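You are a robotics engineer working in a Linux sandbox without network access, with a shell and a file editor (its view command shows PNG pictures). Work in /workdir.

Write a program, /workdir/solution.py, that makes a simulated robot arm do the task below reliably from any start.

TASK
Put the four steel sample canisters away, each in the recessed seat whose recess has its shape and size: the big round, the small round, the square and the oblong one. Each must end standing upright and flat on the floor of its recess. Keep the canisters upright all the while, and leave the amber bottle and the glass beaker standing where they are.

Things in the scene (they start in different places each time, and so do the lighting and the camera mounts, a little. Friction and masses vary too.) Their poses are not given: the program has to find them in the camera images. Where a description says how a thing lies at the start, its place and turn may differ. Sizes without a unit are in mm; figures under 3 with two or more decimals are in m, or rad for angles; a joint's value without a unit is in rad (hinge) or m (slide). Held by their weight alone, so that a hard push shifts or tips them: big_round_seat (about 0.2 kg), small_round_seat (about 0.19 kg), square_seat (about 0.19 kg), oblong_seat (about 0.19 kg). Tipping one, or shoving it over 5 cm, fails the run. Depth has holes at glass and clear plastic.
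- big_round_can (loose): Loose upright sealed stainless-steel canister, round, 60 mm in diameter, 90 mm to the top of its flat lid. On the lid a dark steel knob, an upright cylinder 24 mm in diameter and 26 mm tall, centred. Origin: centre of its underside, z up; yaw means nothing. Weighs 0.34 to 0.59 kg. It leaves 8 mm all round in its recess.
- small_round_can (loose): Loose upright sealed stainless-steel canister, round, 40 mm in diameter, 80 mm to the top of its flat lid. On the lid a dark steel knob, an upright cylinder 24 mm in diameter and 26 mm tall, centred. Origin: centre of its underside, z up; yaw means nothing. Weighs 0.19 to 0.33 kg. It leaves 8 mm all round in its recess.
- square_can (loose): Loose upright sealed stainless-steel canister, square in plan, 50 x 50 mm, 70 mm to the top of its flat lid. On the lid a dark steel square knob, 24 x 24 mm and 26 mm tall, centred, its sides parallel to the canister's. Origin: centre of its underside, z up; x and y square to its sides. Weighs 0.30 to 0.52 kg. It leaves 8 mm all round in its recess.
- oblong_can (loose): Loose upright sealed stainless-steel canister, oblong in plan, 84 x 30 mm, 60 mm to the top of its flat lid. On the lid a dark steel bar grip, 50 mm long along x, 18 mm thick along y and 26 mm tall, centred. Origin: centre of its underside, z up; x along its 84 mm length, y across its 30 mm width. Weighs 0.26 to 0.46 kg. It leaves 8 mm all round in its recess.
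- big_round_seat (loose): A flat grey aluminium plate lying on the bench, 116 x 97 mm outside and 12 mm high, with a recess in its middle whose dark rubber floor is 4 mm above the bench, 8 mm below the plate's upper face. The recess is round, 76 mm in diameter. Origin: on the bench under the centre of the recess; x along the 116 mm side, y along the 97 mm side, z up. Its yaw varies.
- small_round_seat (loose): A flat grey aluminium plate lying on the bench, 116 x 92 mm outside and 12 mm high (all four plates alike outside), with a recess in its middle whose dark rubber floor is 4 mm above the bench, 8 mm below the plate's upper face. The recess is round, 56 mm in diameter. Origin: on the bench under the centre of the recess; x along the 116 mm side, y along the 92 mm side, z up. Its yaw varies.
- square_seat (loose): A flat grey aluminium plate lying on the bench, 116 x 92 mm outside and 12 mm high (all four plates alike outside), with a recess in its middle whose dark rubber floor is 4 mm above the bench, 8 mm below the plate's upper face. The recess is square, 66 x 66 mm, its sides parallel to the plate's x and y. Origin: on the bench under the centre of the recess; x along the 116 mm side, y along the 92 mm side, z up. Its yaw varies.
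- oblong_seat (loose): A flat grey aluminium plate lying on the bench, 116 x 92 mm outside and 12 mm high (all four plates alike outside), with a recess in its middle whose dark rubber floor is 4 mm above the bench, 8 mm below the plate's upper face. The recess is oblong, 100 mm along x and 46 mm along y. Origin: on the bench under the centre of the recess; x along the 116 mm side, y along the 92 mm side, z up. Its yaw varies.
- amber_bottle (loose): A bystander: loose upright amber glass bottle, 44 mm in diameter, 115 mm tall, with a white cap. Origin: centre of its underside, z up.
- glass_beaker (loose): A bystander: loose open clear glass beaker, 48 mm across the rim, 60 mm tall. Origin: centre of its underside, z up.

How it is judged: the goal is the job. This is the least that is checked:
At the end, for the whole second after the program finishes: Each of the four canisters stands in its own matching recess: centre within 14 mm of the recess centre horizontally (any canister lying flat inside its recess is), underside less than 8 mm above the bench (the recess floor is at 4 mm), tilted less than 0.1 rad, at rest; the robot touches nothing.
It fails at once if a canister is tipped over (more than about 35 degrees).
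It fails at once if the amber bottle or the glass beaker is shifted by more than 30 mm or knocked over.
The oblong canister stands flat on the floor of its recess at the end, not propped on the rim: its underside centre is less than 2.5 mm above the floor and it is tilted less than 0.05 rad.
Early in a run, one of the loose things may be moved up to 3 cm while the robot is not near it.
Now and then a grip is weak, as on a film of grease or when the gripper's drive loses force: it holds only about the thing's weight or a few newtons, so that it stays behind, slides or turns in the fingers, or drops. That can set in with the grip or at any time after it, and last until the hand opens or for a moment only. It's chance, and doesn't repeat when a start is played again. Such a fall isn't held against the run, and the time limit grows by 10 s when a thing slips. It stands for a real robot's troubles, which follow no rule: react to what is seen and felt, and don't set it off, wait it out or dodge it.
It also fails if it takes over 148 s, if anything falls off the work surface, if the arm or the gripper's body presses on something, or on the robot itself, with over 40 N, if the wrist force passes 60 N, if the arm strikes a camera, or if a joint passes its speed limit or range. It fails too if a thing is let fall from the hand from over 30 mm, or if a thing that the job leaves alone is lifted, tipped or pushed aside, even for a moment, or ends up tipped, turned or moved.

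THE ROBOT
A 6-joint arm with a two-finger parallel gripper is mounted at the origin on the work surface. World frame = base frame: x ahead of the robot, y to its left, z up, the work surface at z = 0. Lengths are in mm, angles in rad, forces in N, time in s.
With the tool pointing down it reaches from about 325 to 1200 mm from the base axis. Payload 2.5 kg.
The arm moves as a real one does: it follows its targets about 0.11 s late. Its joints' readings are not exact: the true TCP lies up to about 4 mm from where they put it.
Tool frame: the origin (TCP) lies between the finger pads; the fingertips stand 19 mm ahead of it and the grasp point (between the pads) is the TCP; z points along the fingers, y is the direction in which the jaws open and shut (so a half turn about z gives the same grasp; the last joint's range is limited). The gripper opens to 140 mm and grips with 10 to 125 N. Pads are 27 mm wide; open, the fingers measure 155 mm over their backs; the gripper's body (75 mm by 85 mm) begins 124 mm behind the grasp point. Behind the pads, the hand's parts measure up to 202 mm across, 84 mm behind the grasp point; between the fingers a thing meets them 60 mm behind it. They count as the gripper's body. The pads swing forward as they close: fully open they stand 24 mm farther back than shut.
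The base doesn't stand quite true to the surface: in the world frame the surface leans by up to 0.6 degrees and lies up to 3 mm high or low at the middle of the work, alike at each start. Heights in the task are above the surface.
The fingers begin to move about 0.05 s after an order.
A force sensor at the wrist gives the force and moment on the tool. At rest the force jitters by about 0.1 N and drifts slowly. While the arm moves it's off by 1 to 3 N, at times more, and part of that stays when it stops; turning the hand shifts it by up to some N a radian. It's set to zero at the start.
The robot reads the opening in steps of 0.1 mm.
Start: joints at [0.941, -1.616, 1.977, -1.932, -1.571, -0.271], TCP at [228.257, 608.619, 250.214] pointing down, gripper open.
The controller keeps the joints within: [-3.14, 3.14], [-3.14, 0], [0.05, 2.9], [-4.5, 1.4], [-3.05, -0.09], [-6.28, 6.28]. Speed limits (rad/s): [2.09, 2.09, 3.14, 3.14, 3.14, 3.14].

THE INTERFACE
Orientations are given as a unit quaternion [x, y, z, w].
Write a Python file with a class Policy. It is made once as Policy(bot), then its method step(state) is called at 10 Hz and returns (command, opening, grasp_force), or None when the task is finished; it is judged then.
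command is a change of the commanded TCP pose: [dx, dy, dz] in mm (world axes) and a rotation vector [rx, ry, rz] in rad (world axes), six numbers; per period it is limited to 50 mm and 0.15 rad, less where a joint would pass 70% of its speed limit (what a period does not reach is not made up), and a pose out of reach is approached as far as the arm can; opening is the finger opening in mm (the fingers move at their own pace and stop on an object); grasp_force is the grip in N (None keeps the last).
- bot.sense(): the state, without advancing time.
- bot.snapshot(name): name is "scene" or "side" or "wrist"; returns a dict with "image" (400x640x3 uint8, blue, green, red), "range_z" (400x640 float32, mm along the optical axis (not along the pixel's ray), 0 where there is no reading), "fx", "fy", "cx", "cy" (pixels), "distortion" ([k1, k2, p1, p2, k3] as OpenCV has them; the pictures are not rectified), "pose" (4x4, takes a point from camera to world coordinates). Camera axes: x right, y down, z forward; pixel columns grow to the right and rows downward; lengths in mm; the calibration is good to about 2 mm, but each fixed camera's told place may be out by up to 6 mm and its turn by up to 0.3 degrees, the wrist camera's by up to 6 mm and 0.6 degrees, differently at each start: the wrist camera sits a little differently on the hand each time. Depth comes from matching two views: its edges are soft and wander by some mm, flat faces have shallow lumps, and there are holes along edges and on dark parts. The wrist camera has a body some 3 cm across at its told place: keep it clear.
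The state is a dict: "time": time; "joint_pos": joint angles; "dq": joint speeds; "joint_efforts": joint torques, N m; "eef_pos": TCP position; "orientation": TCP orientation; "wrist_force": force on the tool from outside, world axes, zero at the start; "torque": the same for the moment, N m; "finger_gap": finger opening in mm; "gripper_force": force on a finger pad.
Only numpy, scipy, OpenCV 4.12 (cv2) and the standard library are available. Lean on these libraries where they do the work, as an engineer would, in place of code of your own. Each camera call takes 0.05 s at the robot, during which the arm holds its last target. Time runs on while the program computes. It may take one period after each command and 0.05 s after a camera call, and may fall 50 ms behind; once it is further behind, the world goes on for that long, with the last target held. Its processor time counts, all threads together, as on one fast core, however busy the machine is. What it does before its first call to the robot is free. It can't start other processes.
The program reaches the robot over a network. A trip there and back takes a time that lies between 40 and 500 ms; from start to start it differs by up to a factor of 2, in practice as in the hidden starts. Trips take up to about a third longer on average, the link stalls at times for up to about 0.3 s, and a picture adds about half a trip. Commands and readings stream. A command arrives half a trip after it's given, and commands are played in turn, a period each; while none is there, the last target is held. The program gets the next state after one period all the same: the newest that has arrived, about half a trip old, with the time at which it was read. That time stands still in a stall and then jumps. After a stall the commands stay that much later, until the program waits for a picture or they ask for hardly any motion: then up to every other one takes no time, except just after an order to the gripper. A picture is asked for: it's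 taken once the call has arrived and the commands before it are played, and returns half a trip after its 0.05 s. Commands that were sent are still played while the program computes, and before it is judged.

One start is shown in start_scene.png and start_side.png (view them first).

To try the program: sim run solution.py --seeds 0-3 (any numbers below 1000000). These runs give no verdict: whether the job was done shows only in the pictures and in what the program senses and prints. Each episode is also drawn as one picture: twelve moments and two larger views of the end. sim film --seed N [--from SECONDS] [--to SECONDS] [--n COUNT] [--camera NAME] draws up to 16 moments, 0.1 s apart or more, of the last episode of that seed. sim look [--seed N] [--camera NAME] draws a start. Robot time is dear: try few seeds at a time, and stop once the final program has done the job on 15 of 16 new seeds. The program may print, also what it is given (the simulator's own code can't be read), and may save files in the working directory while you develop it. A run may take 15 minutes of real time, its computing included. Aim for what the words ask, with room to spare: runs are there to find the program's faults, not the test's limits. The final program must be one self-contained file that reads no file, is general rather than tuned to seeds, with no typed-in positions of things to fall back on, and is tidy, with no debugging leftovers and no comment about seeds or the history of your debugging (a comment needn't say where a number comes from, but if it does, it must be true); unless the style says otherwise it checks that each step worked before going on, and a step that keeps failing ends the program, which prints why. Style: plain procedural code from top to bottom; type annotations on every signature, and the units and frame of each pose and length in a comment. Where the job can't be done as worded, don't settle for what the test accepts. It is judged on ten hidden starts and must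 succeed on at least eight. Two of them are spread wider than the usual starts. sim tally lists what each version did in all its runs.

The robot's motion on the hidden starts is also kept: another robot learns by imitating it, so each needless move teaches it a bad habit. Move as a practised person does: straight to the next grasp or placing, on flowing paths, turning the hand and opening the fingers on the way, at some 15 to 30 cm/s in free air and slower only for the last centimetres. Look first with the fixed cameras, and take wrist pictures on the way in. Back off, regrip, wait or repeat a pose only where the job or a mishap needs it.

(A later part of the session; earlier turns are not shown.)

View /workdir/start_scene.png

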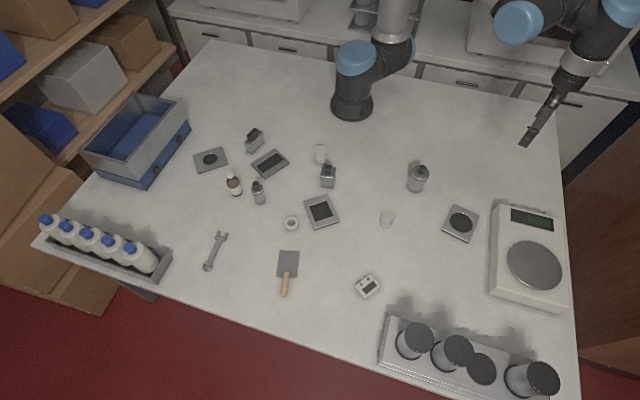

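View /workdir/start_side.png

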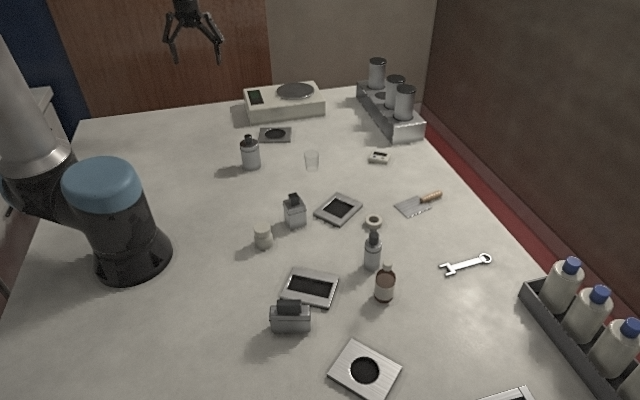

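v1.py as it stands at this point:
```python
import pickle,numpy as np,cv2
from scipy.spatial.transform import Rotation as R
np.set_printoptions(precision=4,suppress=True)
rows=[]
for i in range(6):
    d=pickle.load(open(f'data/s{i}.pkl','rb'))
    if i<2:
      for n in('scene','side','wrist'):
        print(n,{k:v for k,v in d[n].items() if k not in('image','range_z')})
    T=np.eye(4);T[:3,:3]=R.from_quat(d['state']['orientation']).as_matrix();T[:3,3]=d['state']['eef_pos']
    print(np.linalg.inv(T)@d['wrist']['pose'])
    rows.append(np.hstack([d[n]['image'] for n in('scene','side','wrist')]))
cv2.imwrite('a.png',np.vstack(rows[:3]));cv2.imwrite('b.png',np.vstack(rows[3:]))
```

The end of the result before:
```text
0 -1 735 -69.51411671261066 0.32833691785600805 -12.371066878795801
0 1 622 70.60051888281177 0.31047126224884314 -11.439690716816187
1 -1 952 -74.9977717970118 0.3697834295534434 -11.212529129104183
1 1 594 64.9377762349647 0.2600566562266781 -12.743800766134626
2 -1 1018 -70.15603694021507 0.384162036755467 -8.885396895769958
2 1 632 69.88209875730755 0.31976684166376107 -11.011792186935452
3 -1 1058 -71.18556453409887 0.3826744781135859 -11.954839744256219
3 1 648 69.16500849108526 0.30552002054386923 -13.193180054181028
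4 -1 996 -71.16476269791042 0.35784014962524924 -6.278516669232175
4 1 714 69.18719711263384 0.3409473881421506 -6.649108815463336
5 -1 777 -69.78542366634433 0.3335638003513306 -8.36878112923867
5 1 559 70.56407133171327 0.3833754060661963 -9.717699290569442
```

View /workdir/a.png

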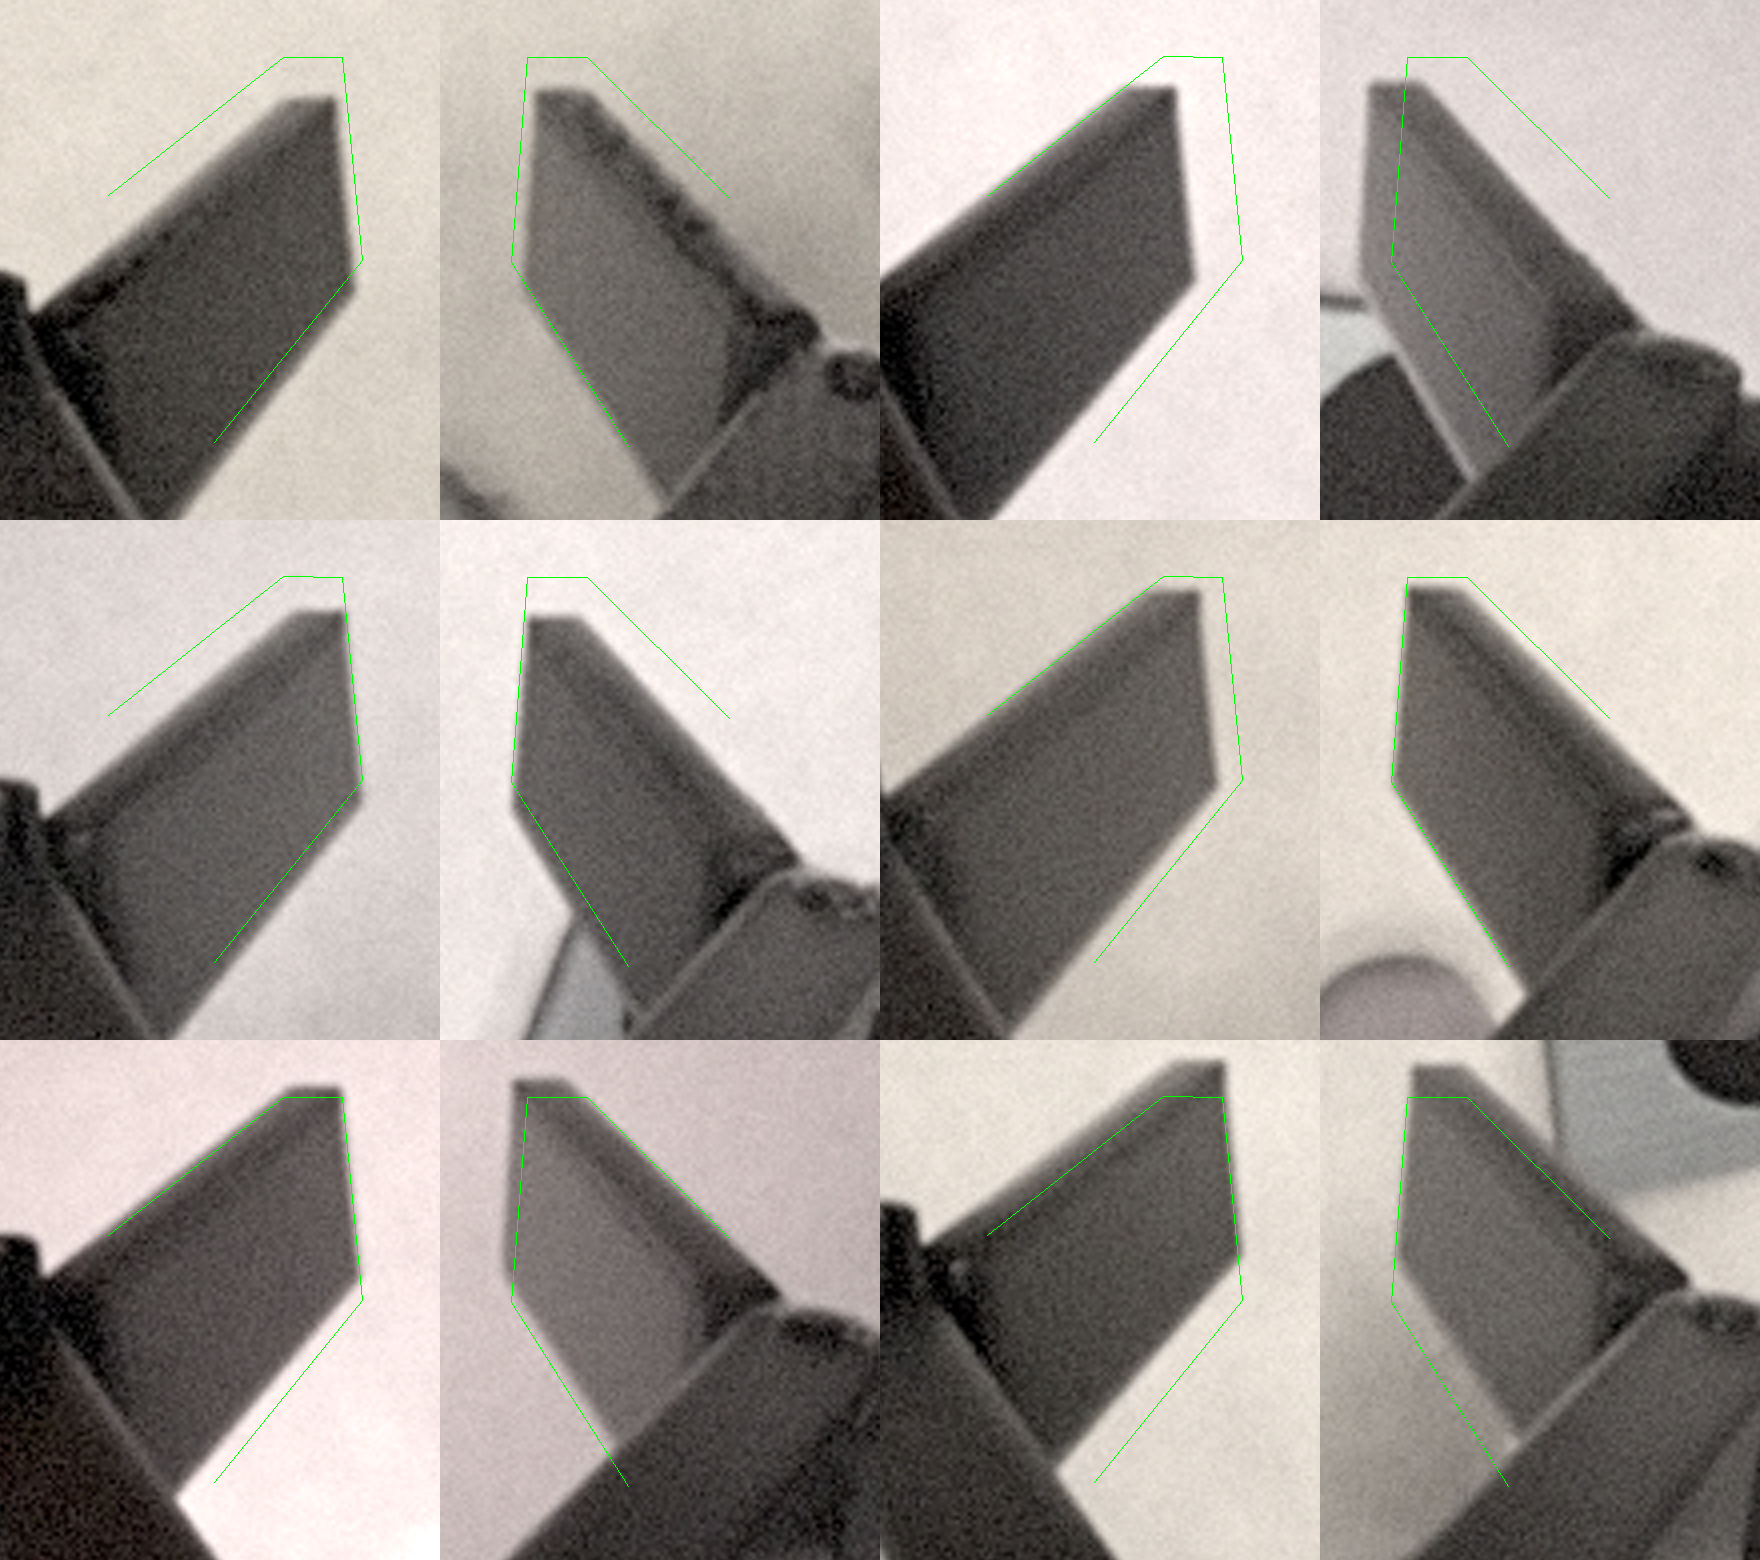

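```bash
cd /workdir; cat > p1.py <<'E'
"""Put four steel canisters into their matching recessed seats.

The fixed cameras find the canisters, the seats and what stands between them.
Each canister is then taken by its knob, carried low round the tall things and
set down by touch, with one wrist picture before the grasp and one before the
placing.

Lengths are in mm, angles in rad, forces in N and times in s. Frames:
  world   the robot's base frame;
  bench   the world frame tilted and raised so that the bench top is z = 0;
  tool    origin at the TCP, z along the fingers, y along the jaws' travel;
  camera  x right, y down, z forward.
A "spot" is [x, y, yaw] of a thing and a "pose" is [x, y, z, yaw] of the TCP
pointing straight at the bench, both in the bench frame (mm, rad).
"""
import functools
import itertools
from types import SimpleNamespace
from typing import Any, Callable, Generator, NamedTuple, Optional

import cv2
import numpy as np
from scipy import ndimage
from scipy.optimize import least_squares, linear_sum_assignment
from scipy.spatial.transform import Rotation

Array = np.ndarray
Command = tuple[Array, float, float]
Steps = Generator[Command, dict, Any]  # yields commands and is sent the robot's state


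class Kind(NamedTuple):
    """The shape of an upright container with a knob or cap on top."""
    name: str
    body: tuple[float, float]  # half sizes along its own x and y, mm
    knob: tuple[float, float]  # half sizes along its own x and y, mm
    lid: float                 # lid above its underside, mm
    top: float                 # knob's top above its underside, mm
    period: float              # turn after which it looks the same, rad; 0 if round


class View(NamedTuple):
    """One picture with its geometry."""
    shade: Array   # logarithm of the brightness, per pixel
    depth: Array   # mm along the optical axis, 0 without a reading
    lens: tuple    # fx, fy, cx, cy (pixels), k1, k2, p1, p2, k3
    camera: Array  # 4x4, camera frame to the view's frame (bench unless said otherwise), mm
    points: Array  # per pixel, the view's frame, mm
    solid: Array   # per pixel: has a reading that is not smeared across an edge


class Failure(Exception):
    """A step that cannot be made to work; it ends the program."""


CANS = (
    Kind("big round", (30, 30), (12, 12), 90, 116, 0.0),
    Kind("small round", (20, 20), (12, 12), 80, 106, 0.0),
    Kind("square", (25, 25), (12, 12), 70, 96, np.pi / 2),
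    Kind("oblong", (42, 15), (25, 9), 60, 86, np.pi),
)
BOTTLE = Kind("bottle", (22, 22), (12, 12), 75, 115, 0.0)

PLAY = 8.0      # room all round a canister in its recess, mm
FLOOR_Z = 4.0   # recess floor, bench frame, mm
RIM_Z = 12.0    # seat's upper face, bench frame, mm
REACH = (345.0, 1150.0)  # usable distance of the TCP from the base axis, mm
CELL = 5.0      # side of a map cell, mm
MAP_ORIGIN = np.array([100.0, -700.0])  # centre of the map's first cell, bench frame, mm
MAP_SHAPE = (170, 281)  # cells along bench x and y


# ---------------------------------------------------------------- geometry

def transform(frame: Array, points: Array) -> Array:
    """Apply a 4x4 transform to points (mm)."""
    frame = frame.astype(points.dtype)
    return (points.reshape(-1, 3) @ frame[:3, :3].T + frame[:3, 3]).reshape(points.shape)


def rigid(turn: Rotation, shift: Array) -> Array:
    """The 4x4 transform that turns and then shifts (mm)."""
    frame = np.eye(4)
    frame[:3, :3], frame[:3, 3] = turn.as_matrix(), shift
    return frame


def turned(xy: Array, yaw: float) -> Array:
    """Plane vectors turned anticlockwise by yaw (rad)."""
    return xy @ np.array([[np.cos(yaw), np.sin(yaw)], [-np.sin(yaw), np.cos(yaw)]])


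def at_height(xy: Array, z: float) -> Array:
    """Plane points raised to the height z (mm, same frame)."""
    return np.concatenate([xy, np.full(xy.shape[:-1] + (1,), z, xy.dtype)], axis=-1)


def nearest_yaw(yaw: float, period: float, near: float) -> float:
    """Of the yaws (rad) that look like `yaw`, the one closest to `near`."""
    return yaw + period * round((near - yaw) / period) if period else near


def plan_distance(xy: Array, half: tuple[float, float], period: float) -> Array:
    """Signed distance (mm) from points in a shape's own frame to its circle or rectangle."""
    if not period:
        return np.hypot(xy[..., 0], xy[..., 1]) - half[0]
    return np.maximum(abs(xy[..., 0]) - half[0], abs(xy[..., 1]) - half[1])


def surface_distance(points: Array, kind: Kind, spot: Array, base: float) -> Array:
    """Signed distance (mm) from bench points to a container with its underside at z = base."""
    xy, z = turned(points[:, :2] - spot[:2], -spot[2]), points[:, 2] - base
    body = np.maximum(plan_distance(xy, kind.body, kind.period), z - kind.lid)
    knob = np.maximum(plan_distance(xy, kind.knob, kind.period), z - kind.top)
    return np.minimum(body, knob)


def outline(half: Array, period: float) -> tuple[Array, Array]:
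    """Points (mm, own frame) on a circle or rectangle, and their outward normals."""
    if not period:
        angle = np.linspace(0, 2 * np.pi, 48, endpoint=False)
        normals = np.column_stack([np.cos(angle), np.sin(angle)])
        return normals * half, normals
    normals = np.repeat([[1.0, 0], [0, 1], [-1, 0], [0, -1]], 12, axis=0)
    along = normals[:, ::-1] * np.tile(np.linspace(-0.88, 0.88, 12), 4)[:, None]
    return (normals + along) * half, normals


# ---------------------------------------------------------------- pictures

@functools.cache
def pixel_rays(lens: tuple, shape: tuple[int, int]) -> Array:
    """Each pixel's ray in the camera frame, scaled to z = 1."""
    matrix = np.array([[lens[0], 0, lens[2]], [0, lens[1], lens[3]], [0, 0, 1]])
    pixels = np.dstack(np.indices(shape, np.float32)[::-1]).reshape(-1, 1, 2)
    flat = cv2.undistortPoints(pixels, matrix, np.array(lens[4:]))
    return at_height(flat.reshape(*shape, 2), 1.0)


def make_view(shot: dict, camera: Array) -> View:
    """A snapshot as a view in the frame to which `camera` (4x4, mm) leads."""
    lens = (shot["fx"], shot["fy"], shot["cx"], shot["cy"], *shot["distortion"])
    depth = shot["range_z"]
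    spread = cv2.morphologyEx(cv2.medianBlur(depth, 3), cv2.MORPH_GRADIENT,
                              cv2.getStructuringElement(cv2.MORPH_CROSS, (3, 3)))
    solid = (depth > 0) & (spread < depth * np.float32(6 / lens[0]))
    grey = cv2.cvtColor(shot["image"], cv2.COLOR_BGR2GRAY).astype(np.float32)
    shade = np.log(cv2.GaussianBlur(grey, (3, 3), 0.6) + 20)
    points = transform(camera, pixel_rays(lens, depth.shape) * depth[..., None])
    return View(shade, depth, lens, camera, points, solid)


def bench_plane(view: View) -> Array:
    """The bench top as [a, b, c] of z = a x + b y + c in the view's frame (mm)."""
    points = view.points[::5, ::5][view.solid[::5, ::5]].astype(float)
    points = points[(abs(points[:, 2]) < 25) & in_map(points[:, :2])]
    if len(points) < 200:
        raise Failure("a camera does not see the bench")
    design = at_height(points[:, :2], 1.0)
    plane = np.array([0, 0, np.percentile(points[:, 2], 40)])
    for tolerance in (7.0, 4.0, 3.0):  # mm
        near = abs(design @ plane - points[:, 2]) < tolerance
        plane = np.linalg.lstsq(design[near], points[near, 2], rcond=None)[0]
    return plane


def levelling(plane: Array, pivot: Array) -> Array:
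    """The 4x4 transform that takes a plane to z = 0 and moves `pivot` (mm) only along z."""
    turn = Rotation.from_rotvec([-plane[1], plane[0], 0])
    drop = np.array([0, 0, plane @ [pivot[0], pivot[1], 1]])
    return rigid(turn, pivot - drop - turn.apply(pivot))


def reframed(view: View, frame: Array) -> View:
    """The view carried into another frame by a 4x4 transform (mm)."""
    return view._replace(camera=frame @ view.camera, points=transform(frame, view.points))


def project(view: View, points: Array) -> tuple[Array, Array]:
    """Pixels [column, row] and depths (mm) of points in the view's frame."""
    fx, fy, cx, cy, k1, k2, p1, p2, k3 = map(float, view.lens)
    local = transform(np.linalg.inv(view.camera), points)
    depth = np.maximum(local[..., 2], 1.0)
    x, y = np.clip(local[..., 0] / depth, -1.2, 1.2), np.clip(local[..., 1] / depth, -1.2, 1.2)
    r2 = x * x + y * y
    gain = 1 + r2 * (k1 + r2 * (k2 + r2 * k3)) + 2 * (p1 * y + p2 * x)
    return np.stack([fx * (x * gain + p2 * r2) + cx, fy * (y * gain + p1 * r2) + cy], -1), depth


def sample(image: Array, pixels: Array, method: int = cv2.INTER_LINEAR) -> Array:
    """The values of a float image at pixels [column, row]; NaN outside it."""
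    where = pixels.reshape(len(pixels), -1, 2).astype(np.float32)
    return cv2.remap(image, where, None, method, borderValue=np.nan).reshape(pixels.shape[:-1])


def unhidden_shade(view: View, margin: int) -> Array:
    """The shade, NaN within `margin` pixels of whatever stands higher than a seat."""
    tall = ((view.depth > 0) & (view.points[..., 2] > RIM_Z + 12)).astype(np.uint8)
    hidden = cv2.dilate(tall, np.ones((2 * margin + 1,) * 2, np.uint8))
    hidden = cv2.morphologyEx(hidden, cv2.MORPH_CLOSE, np.ones((7, 7), np.uint8))
    return np.where(hidden > 0, np.float32(np.nan), view.shade)


def find_edges(shade: Array, pixels: Array, normals: Array, span: float) -> Array:
    """Offset (pixels, within span) of the dark-to-bright step along each normal, or NaN."""
    offsets = np.arange(-span - 1, span + 1.01, 0.25)
    profile = np.exp(sample(shade, pixels[:, None] + offsets[:, None] * normals[:, None]))
    rise = profile[:, 8:] - profile[:, :-8]
    rows = np.arange(len(pixels))
    best = 1 + np.argmax(np.nan_to_num(rise[:, 1:-1]), axis=1)
    peak = rise[rows, best] >= np.maximum(rise[rows, best - 1], rise[rows, best + 1])
    strong = rise[rows, best] > 0.12 * profile[rows, best]
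    return np.where(peak & strong, offsets[best + 4], np.nan)


def fit_outline(view: View, shade: Array, model: Callable[[Array], tuple[Array, Array]],
                start: Array, scale: Array, spans: tuple[float, ...]) -> tuple[Array, Array]:
    """Fit a dark shape's outline to the picture's edges.

    `model` maps parameters to points on the outline and to the outline's
    directions there (view's frame, mm), with the dark side on the left as the
    camera sees it. `scale` is how far each parameter is expected to be off and
    `spans` the search distance of each round (pixels). Returns the parameters
    and which points lie on an edge.
    """
    params = start
    for span in spans:
        points, tangents = model(params)
        pixels = project(view, points)[0]
        normals = turned(project(view, points + tangents)[0] - pixels, np.pi / 2)
        normals /= np.linalg.norm(normals, axis=1, keepdims=True) + 1e-9
        offsets = find_edges(shade, pixels, normals, span)

        def misses(trial: Array) -> Array:
            moved = np.sum((project(view, model(trial)[0])[0] - pixels) * normals, axis=1)
            return np.concatenate([np.nan_to_num(moved - offsets), 0.3 * (trial - start) / scale])

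        params = least_squares(misses, params, x_scale=scale, loss="soft_l1", f_scale=0.5,
                               ftol=1e-3, max_nfev=12).x
    return params, np.isfinite(offsets) & (abs(misses(params)[:len(offsets)]) < 1.5)


def calibrate_mount(shot: dict, told: Array) -> Array:
    """The wrist camera's mount (4x4, camera to tool, mm), corrected on the wide-open pads."""
    view = make_view(shot, told)
    # One pad's outline as the camera sees it, tool frame, mm; the other is its mirror image.
    pad = np.array([[13.5, 76, -5], [13.5, 70, -5], [-13.5, 70, -5], [-13.5, 70, -40]])
    sides = [*itertools.pairwise(pad), *itertools.pairwise(pad[::-1] * [1, -1, 1])]
    points = np.concatenate([np.linspace(a, b, 14)[2:-2] for a, b in sides])
    tangents = np.repeat([(b - a) / np.linalg.norm(b - a) for a, b in sides], 10, axis=0)

    def error(params: Array) -> Array:  # shift (mm) and turn about z (rad), tool frame
        return rigid(Rotation.from_rotvec([0, 0, params[3]]), params[:3])

    def model(params: Array) -> tuple[Array, Array]:
        return transform(error(params), points), tangents

    # The pads' silhouette in depth cannot be mistaken, and their edges in shade are sharper.
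    beyond = cv2.GaussianBlur((view.points[..., 2] > 60).astype(np.float32), (0, 0), 1.5)
    scale = np.array([5.0, 5.0, 5.0, 0.01])
    params, _ = fit_outline(view, beyond, model, np.zeros(4), scale, (24, 12, 6))
    params, on_edge = fit_outline(view, view.shade, model, params, scale, (5, 3, 2))
    if on_edge.mean() < 0.5:
        raise Failure("the wrist camera does not show the finger pads")
    return np.linalg.inv(error(params)) @ told


# ---------------------------------------------------------------- maps

def map_cells(xy: Array) -> tuple[Array, Array]:
    """Indices of the map cells closest to bench points (mm)."""
    cells = np.clip(np.rint((xy - MAP_ORIGIN) / CELL), 0, np.subtract(MAP_SHAPE, 1)).astype(int)
    return cells[..., 0], cells[..., 1]


def in_map(xy: Array) -> Array:
    """Whether bench points (mm) lie on the map."""
    return np.all((xy >= MAP_ORIGIN) & (xy < MAP_ORIGIN + CELL * np.array(MAP_SHAPE)), axis=-1)


@functools.cache
def map_points() -> Array:
    """The centre of every map cell, bench frame, mm."""
    return (np.dstack(np.indices(MAP_SHAPE)) * CELL + MAP_ORIGIN).astype(np.float32)


def disc(radius: float) -> Array:
    """A round kernel of map cells; radius in mm."""
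    return cv2.getStructuringElement(cv2.MORPH_ELLIPSE, (2 * round(radius / CELL) + 1,) * 2)


def points_between(view: View, low: float, high: float) -> Array:
    """The view's solid points on the map between two heights, bench frame, mm."""
    z = view.points[..., 2]
    points = view.points[view.solid & (z > low) & (z < high)]
    return points[in_map(points[:, :2])]


def height_map(points: Array) -> Array:
    """The highest of the bench points over each map cell, mm."""
    heights = np.zeros(MAP_SHAPE, np.float32)
    np.maximum.at(heights, map_cells(points[:, :2]), points[:, 2])
    return heights


def peaks(values: Array, radius: float, low: float, high: float) -> list[Array]:
    """Bench points (mm) in reach where a map lies in a range and is highest within `radius` mm."""
    away = np.linalg.norm(map_points(), axis=-1)
    top = (values == cv2.dilate(values, disc(radius))) & (values > low) & (values < high)
    found: list[Array] = []
    for xy in map_points()[top & (away > REACH[0] - 30) & (away < REACH[1])]:
        if all(np.linalg.norm(xy - other) > radius for other in found):
            found.append(xy.astype(float))
    return found


# ---------------------------------------------------------------- finding things

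def fit_container(points: Array, kind: Kind, xy: Array) -> tuple[Array, float]:
    """The spot near xy at which a standing container best fits bench points, and the miss (mm)."""
    def misses(spot: Array) -> Array:
        return surface_distance(points, kind, spot, 0.0)

    starts = [np.append(xy, yaw) for yaw in np.arange(0.01, kind.period + 0.02, np.pi / 8)]
    start = min(starts, key=lambda spot: abs(misses(spot)).sum())
    fit = least_squares(misses, start, x_scale=[1, 1, 0.05], loss="soft_l1", ftol=1e-2, max_nfev=8)
    return fit.x, float(np.sqrt(np.mean(np.minimum(fit.fun ** 2, 64))))


def find_cans(views: list[View]) -> dict[Kind, Array]:
    """The spot of each canister, from the fixed cameras."""
    cloud = np.concatenate([points_between(view, 22, 220) for view in views])
    kinds = (*CANS, BOTTLE)
    spots, costs = [], []
    for xy in peaks(height_map(cloud), 45, 72, 128):
        away = np.linalg.norm(cloud[:, :2] - xy, axis=1)
        near = cloud[away < 50]
        top = near[:, 2].max()  # bench frame, mm
        crown = near[near[:, 2] > top - 14]
        if len(near) < 30 or np.linalg.norm(crown[:, :2].std(axis=0)) > 21:
            continue
        centre = crown[:, :2].mean(axis=0).astype(float)
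        near = cloud[np.linalg.norm(cloud[:, :2] - centre, axis=1) < 48].astype(float)
        fits = [fit_container(near[::1 + len(near) // 400], kind, centre) for kind in kinds]
        # A knob is far darker than the bench, whereas caps and jars are white.
        paleness = np.nanmin([1.0] + [np.median(sample(view.shade, project(view, crown)[0]))
                                      - bench_shade(view) for view in views])
        spots.append([spot for spot, _ in fits])
        costs.append([miss + 0.1 * abs(top - kind.top) + 2.0 * ((paleness > -0.25) != (kind is BOTTLE))
                      for kind, (_, miss) in zip(kinds, fits)])
        DBG and print(centre, round(top), len(near), round(paleness,2), np.array(costs[-1]))
    return assign(kinds, spots, costs, 6.0, "canister")


def bench_shade(view: View) -> float:
    """The typical shade of the bench top."""
    return float(np.median(view.shade[::8, ::8][abs(view.points[::8, ::8, 2]) < 4]))


def assign(kinds: tuple[Kind, ...], spots: list[list[Array]], costs: list[list[float]],
           limit: float, what: str) -> dict[Kind, Array]:
    """Give each kind its own candidate (row) at the least cost, and return the spots."""
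    table = np.minimum(np.reshape(costs, (-1, len(kinds))), limit)
    found = {kinds[column]: spots[row][column] for row, column in zip(*linear_sum_assignment(table))
             if table[row, column] < limit}
    for kind in CANS:
        if kind not in found:
            raise Failure(f"the {kind.name} {what} is not to be seen")
    return {kind: found[kind] for kind in CANS}


def search_recess(views: list[View], shades: list[Array], kind: Kind, xy: Array, span: float,
                  yaws: Array) -> tuple[Array, float]:
    """The spot within `span` mm of xy that looks most like the kind's recess, and its score.

    The score is the share of the outline that is darker inside than outside,
    less the share that plainly is not; hidden parts count neither way.
    """
    step = 2.0  # mm per cell of the patch
    shift, size = round(span / step), 32  # cells
    grid = (np.dstack(np.indices((2 * (shift + size) + 1,) * 2)) - shift - size) * step + xy
    patches = np.array([sample(shade, project(view, at_height(grid, RIM_Z - 2))[0])
                        for view, shade in zip(views, shades)])
    shifted = np.lib.stride_tricks.sliding_window_view(patches, (2 * shift + 1,) * 2, axis=(1, 2))
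    points, normals = outline(np.add(kind.body, PLAY), kind.period)
    scores = []
    for yaw in yaws:
        inner, outer = (np.rint(turned(points + offset * normals, yaw) / step).astype(int) + size
                        for offset in (-5.0, 4.0))
        contrast = shifted[:, outer[:, 0], outer[:, 1]] - shifted[:, inner[:, 0], inner[:, 1]]
        scores.append(np.nan_to_num(np.tanh(4 * (contrast - 0.15))).mean(axis=(0, 1)))
    best = np.unravel_index(np.argmax(scores), np.shape(scores))
    return np.append(grid[best[1] + size, best[2] + size], yaws[best[0]]), float(np.max(scores))


def find_seats(views: list[View]) -> dict[Kind, Array]:
    """The spot of each seat, from the fixed cameras."""
    plates = height_map(np.concatenate([points_between(view, 7, 17) for view in views])) > 0
    cover = cv2.filter2D(plates.astype(np.float32), -1, disc(62) / disc(62).sum())
    shades = [unhidden_shade(view, 1) for view in views]
    spots, costs = [], []
    for xy in peaks(cv2.GaussianBlur(cover, (0, 0), 2), 45, 0.22, 1.0):
        fits = [search_recess(views, shades, kind, xy, 28, np.arange(0, kind.period + 0.01, 0.13))
                for kind in CANS]
        spots.append([spot for spot, _ in fits])
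        costs.append([-score for _, score in fits])
        DBG and print(xy, round(cover[map_cells(xy)],2), -np.array(costs[-1]))
    return assign(CANS, spots, costs, -0.15, "seat")
DBG=False
E
cat > t1.py <<'E'
import sys,time,pickle,glob
from p1 import *
import p1; p1.DBG=True
cv2.setNumThreads(1)
np.set_printoptions(precision=2,suppress=True,linewidth=200)
def draw(im,v,half,per,spot,z,c,k=2):
    p=project(v,at_height(turned(outline(np.array(half,float),per)[0],spot[2])+spot[:2],z))[0]
    for q in p: cv2.circle(im,tuple(np.rint(q*k+(k-1)/2).astype(int)),0,c,-1)
rows=[]
for i in range(6):
    d=pickle.load(open(f'data/s{i}.pkl','rb'));print('---',i)
    t=time.process_time()
    T=rigid(Rotation.from_quat(d['state']['orientation']),d['state']['eef_pos']);told=np.linalg.inv(T)@d['wrist']['pose']
    M=calibrate_mount(d['wrist'],told);E=told@np.linalg.inv(M);print('mount',E[:3,3],np.degrees(E[1,0]));t1=time.process_time()
    vs=[make_view(d[n],d[n]['pose']) for n in('scene','side')]
    vs=[reframed(v,levelling(bench_plane(v),v.camera[:3,3])) for v in vs];t2=time.process_time()
    c=find_cans(vs);t3=time.process_time();s=find_seats(vs);t4=time.process_time()
    print('times',np.diff([t,t1,t2,t3,t4]))
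    p1.DBG=False
    for f in find_cans,find_seats:
      try:
        a,b=f(vs[:1]),f(vs[1:]);print([a[k]-b[k] for k in CANS])
      except Failure as e: print(e)
    p1.DBG=True
    im=cv2.resize(d['scene']['image'],None,fx=3,fy=3,interpolation=cv2.INTER_CUBIC)
    for k,co in zip(CANS,[(0,0,255),(0,255,0),(255,100,0),(0,255,255)]):
        draw(im,vs[0],k.body,k.period,c[k],k.lid,co,3);draw(im,vs[0],np.add(k.body,8),k.period,s[k],12,co,3)
    rows.append(im[300:820,520:1460])
cv2.imwrite('a.png',np.vstack([np.hstack(rows[k:k+2]) for k in(0,2,4)]))
E
OPENBLAS_NUM_THREADS=1 python3 t1.py
```

View /workdir/a.png

```text
--- 0
mount [-2.89  0.26 -4.72] -0.41694144254250065
[282.19 348.68] 88 548 -0.6 [ 9.08  7.8   6.17  2.3  10.79]
[523.46  24.02] 97 641 -0.91 [7.13 6.07 2.28 6.09 8.2 ]
[526.1  217.38] 107 393 -0.83 [5.98 2.86 6.03 7.12 6.58]
[ 605.6  -284.22] 120 1117 -0.92 [2.53 6.97 7.72 9.51 7.98]
[609.43  67.42] 117 180 0.01 [6.16 6.39 8.72 9.53 2.6 ]
[410. 195.] 0.66 [0.66 0.23 0.88 0.21]
[ 480. -410.] 0.7 [0.03 0.45 0.05 0.83]
[505. 415.] 0.73 [0.03 0.96 0.02 0.31]
[680. -65.] 0.59 [0.97 0.18 0.69 0.29]
[800. 300.] 0.32 [ 0.08 -0.07  0.08 -0.08]
[ 945. -545.] 0.26 [0. 0. 0. 0.]
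times [0.1  0.11 0.09 0.17]
[array([-5.44,  0.17,  1.82]), array([-7.29,  0.45, -2.62]), array([-4.34,  3.21,  0.87]), array([-1.91,  0.22,  0.01])]
[array([-6., -1.,  0.]), array([-3., -2.,  0.]), array([-5.  , -3.  , -0.13]), array([-6.,  0.,  0.])]
--- 1
mount [-2.22 -5.31 -3.26] -0.17857869061248663
[429.79 -13.54] 116 195 0.06 [ 5.91  6.19  8.97 10.18  2.25]
[ 492.36 -329.06] 109 597 -0.94 [5.68 2.27 6.39 7.28 5.88]
[500.24  38.82] 118 848 -0.83 [2.08 6.96 7.48 9.02 7.88]
[614.37 314.9 ] 89 631 -0.83 [ 8.85  7.3   5.98  2.29 10.25]
[645.2  192.08] 101 590 -0.85 [6.67 5.62 2.56 6.38 7.81]
[315. 380.] 0.6 [0.91 0.13 0.7  0.39]
[ 325. -365.] 0.76 [0.15 0.98 0.09 0.4 ]
[ 450. -205.] 0.79 [0.74 0.13 0.98 0.37]
[665. -40.] 0.67 [0.19 0.55 0.23 0.98]
[785. 255.] 0.28 [-0.11 -0.03 -0.15 -0.15]
times [0.06 0.04 0.08 0.1 ]
[array([-2.01,  2.89,  0.76]), array([-4.9 , -0.13, -0.05]), array([-3.77,  3.  , -0.03]), array([-0.25,  2.97, -0.06])]
[array([-5.,  3.,  0.]), array([-4.,  1.,  0.]), array([-5.,  1.,  0.]), array([-2., -1.,  0.])]
--- 2
mount [-3.93  0.08 -1.72] 0.34827422960789484
[ 340.9  -372.84] 109 605 -1.01 [5.73 2.41 6.61 7.23 5.99]
[426.29 -77.82] 100 697 -0.84 [6.89 5.73 2.56 6.73 7.8 ]
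[ 424.05 -452.39] 119 1277 -1.03 [2.56 7.07 7.93 9.52 7.98]
[ 501.94 -226.13] 116 214 -0.0 [ 6.89  5.84  9.02 10.15  2.04]
[ 688.42 -148.15] 89 800 -0.71 [ 8.8   7.76  6.32  2.9  10.73]
[370. 355.] 0.64 [0.95 0.26 0.78 0.42]
[520. 440.] 0.58 [0.24 0.58 0.26 0.87]
[535. 230.] 0.57 [0.72 0.23 0.94 0.42]
[540.  10.] 0.73 [0.   0.98 0.04 0.33]
times [0.06 0.05 0.12 0.15]
[array([-6.16, -0.71,  1.23]), array([-5.22, -1.49,  0.63]), array([-2.99, -3.26,  0.02]), array([-5.51, -2.88, -0.04])]
[array([-4., -6.,  0.]), array([-5., -6.,  0.]), array([-3., -8.,  0.]), array([-3., -8.,  0.])]
--- 3
mount [ 0.63 -1.22 -5.61] -0.19611474175301263
[304.   360.66] 120 742 -0.99 [2.89 6.58 7.52 9.09 7.54]
[426.01  65.49] 98 709 -0.88 [6.76 5.98 2.22 6.33 7.9 ]
[494.28 405.15] 108 379 -0.86 [5.75 3.   5.53 7.17 6.02]
[ 504.87 -243.08] 116 256 0.1 [ 6.43  6.37  8.85 10.59  2.  ]
[ 538.62 -330.42] 91 1095 -1.07 [ 8.36  7.43  5.86  2.37 10.3 ]
[ 395. -340.] 0.67 [0.76 0.13 0.96 0.31]
[ 520. -135.] 0.61 [0.14 0.57 0.16 0.85]
[615. 140.] 0.78 [0.   1.   0.01 0.37]
[ 685. -195.] 0.65 [1.   0.2  0.79 0.29]
[805. 240.] 0.28 [ 0.05 -0.08  0.01 -0.14]
times [0.05 0.04 0.12 0.16]
[array([-6.09, -0.94, -1.1 ]), array([-6.18, -0.93,  4.51]), array([-4.63,  2.61,  0.04]), array([-1.04, -0.7 , -0.05])]
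[array([-2., -1.,  0.]), array([-4., -2.,  0.]), array([-3., -1.,  0.]), array([-3., -3.,  0.])]
--- 4
mount [ 1.64 -1.03  1.74] -0.40786522473219056
[ 279.09 -330.82] 101 912 -0.72 [6.4  5.43 2.1  7.09 7.74]
[441.06 154.97] 89 596 -0.86 [ 8.93  7.69  6.4   2.25 10.57]
[ 507.64 -222.82] 116 217 0.06 [ 6.55  6.54  8.77 10.27  1.73]
[ 693.18 -118.48] 110 449 -0.79 [5.62 2.38 6.04 7.63 4.91]
[719.52  66.64] 121 797 -0.84 [2.49 7.72 8.06 9.61 8.69]
[370. 285.] 0.79 [-0.04  0.73 -0.05  0.26]
[450. -95.] 0.7 [0.15 0.51 0.14 0.95]
[520. 480.] 0.64 [0.81 0.17 0.57 0.17]
[ 580. -405.] 0.69 [0.69 0.15 0.95 0.3 ]
[800. 265.] 0.32 [-0.18 -0.07 -0.18 -0.15]
times [0.03 0.02 0.07 0.1 ]
[array([-1.82,  1.87,  0.66]), array([-0.88,  3.92, -1.29]), array([-1.21,  2.19,  0.05]), array([-0.2 ,  3.1 , -0.01])]
[array([0., 1., 0.]), array([-2.,  0.,  0.]), array([-3.,  1.,  0.]), array([0., 0., 0.])]
--- 5
mount [ 4.49  0.37 -0.13] 0.24231522252214702
[485.54 257.42] 90 600 -0.72 [ 8.48  7.32  5.94  2.79 10.23]
[ 555.51 -422.16] 99 998 -0.97 [6.63 6.24 3.21 6.93 8.63]
[557.14  15.9 ] 108 401 -0.97 [4.74 3.26 5.68 7.57 5.63]
[632.11 -92.75] 116 196 -0.14 [ 5.34  7.7   8.73 10.98  3.32]
[664.47 -12.14] 118 643 -0.91 [3.13 8.47 8.49 9.53 9.33]
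[ 425. -190.] 0.72 [0.85 0.27 0.98 0.24]
[440. 485.] 0.79 [0.04 0.96 0.02 0.33]
[445. 115.] 0.67 [0.97 0.16 0.71 0.35]
[ 460. -335.] 0.78 [0.12 0.53 0.16 0.97]
[ 740. -290.] 0.24 [-0.26 -0.14 -0.23 -0.11]
[800. 285.] 0.35 [ 0.07  0.01  0.06 -0.01]
[ 910. -395.] 0.24 [0.15 0.1  0.12 0.12]
times [0.04 0.03 0.11 0.22]
[array([   4.94,    5.02, -234.5 ]), array([ 6.47,  4.83, -0.92]), array([8.58, 1.64, 0.07]), array([ 7.24, -0.3 ,  0.01])]
[array([6., 1., 0.]), array([ 6., -2.,  0.]), array([6., 1., 0.]), array([5., 1., 0.])]
```

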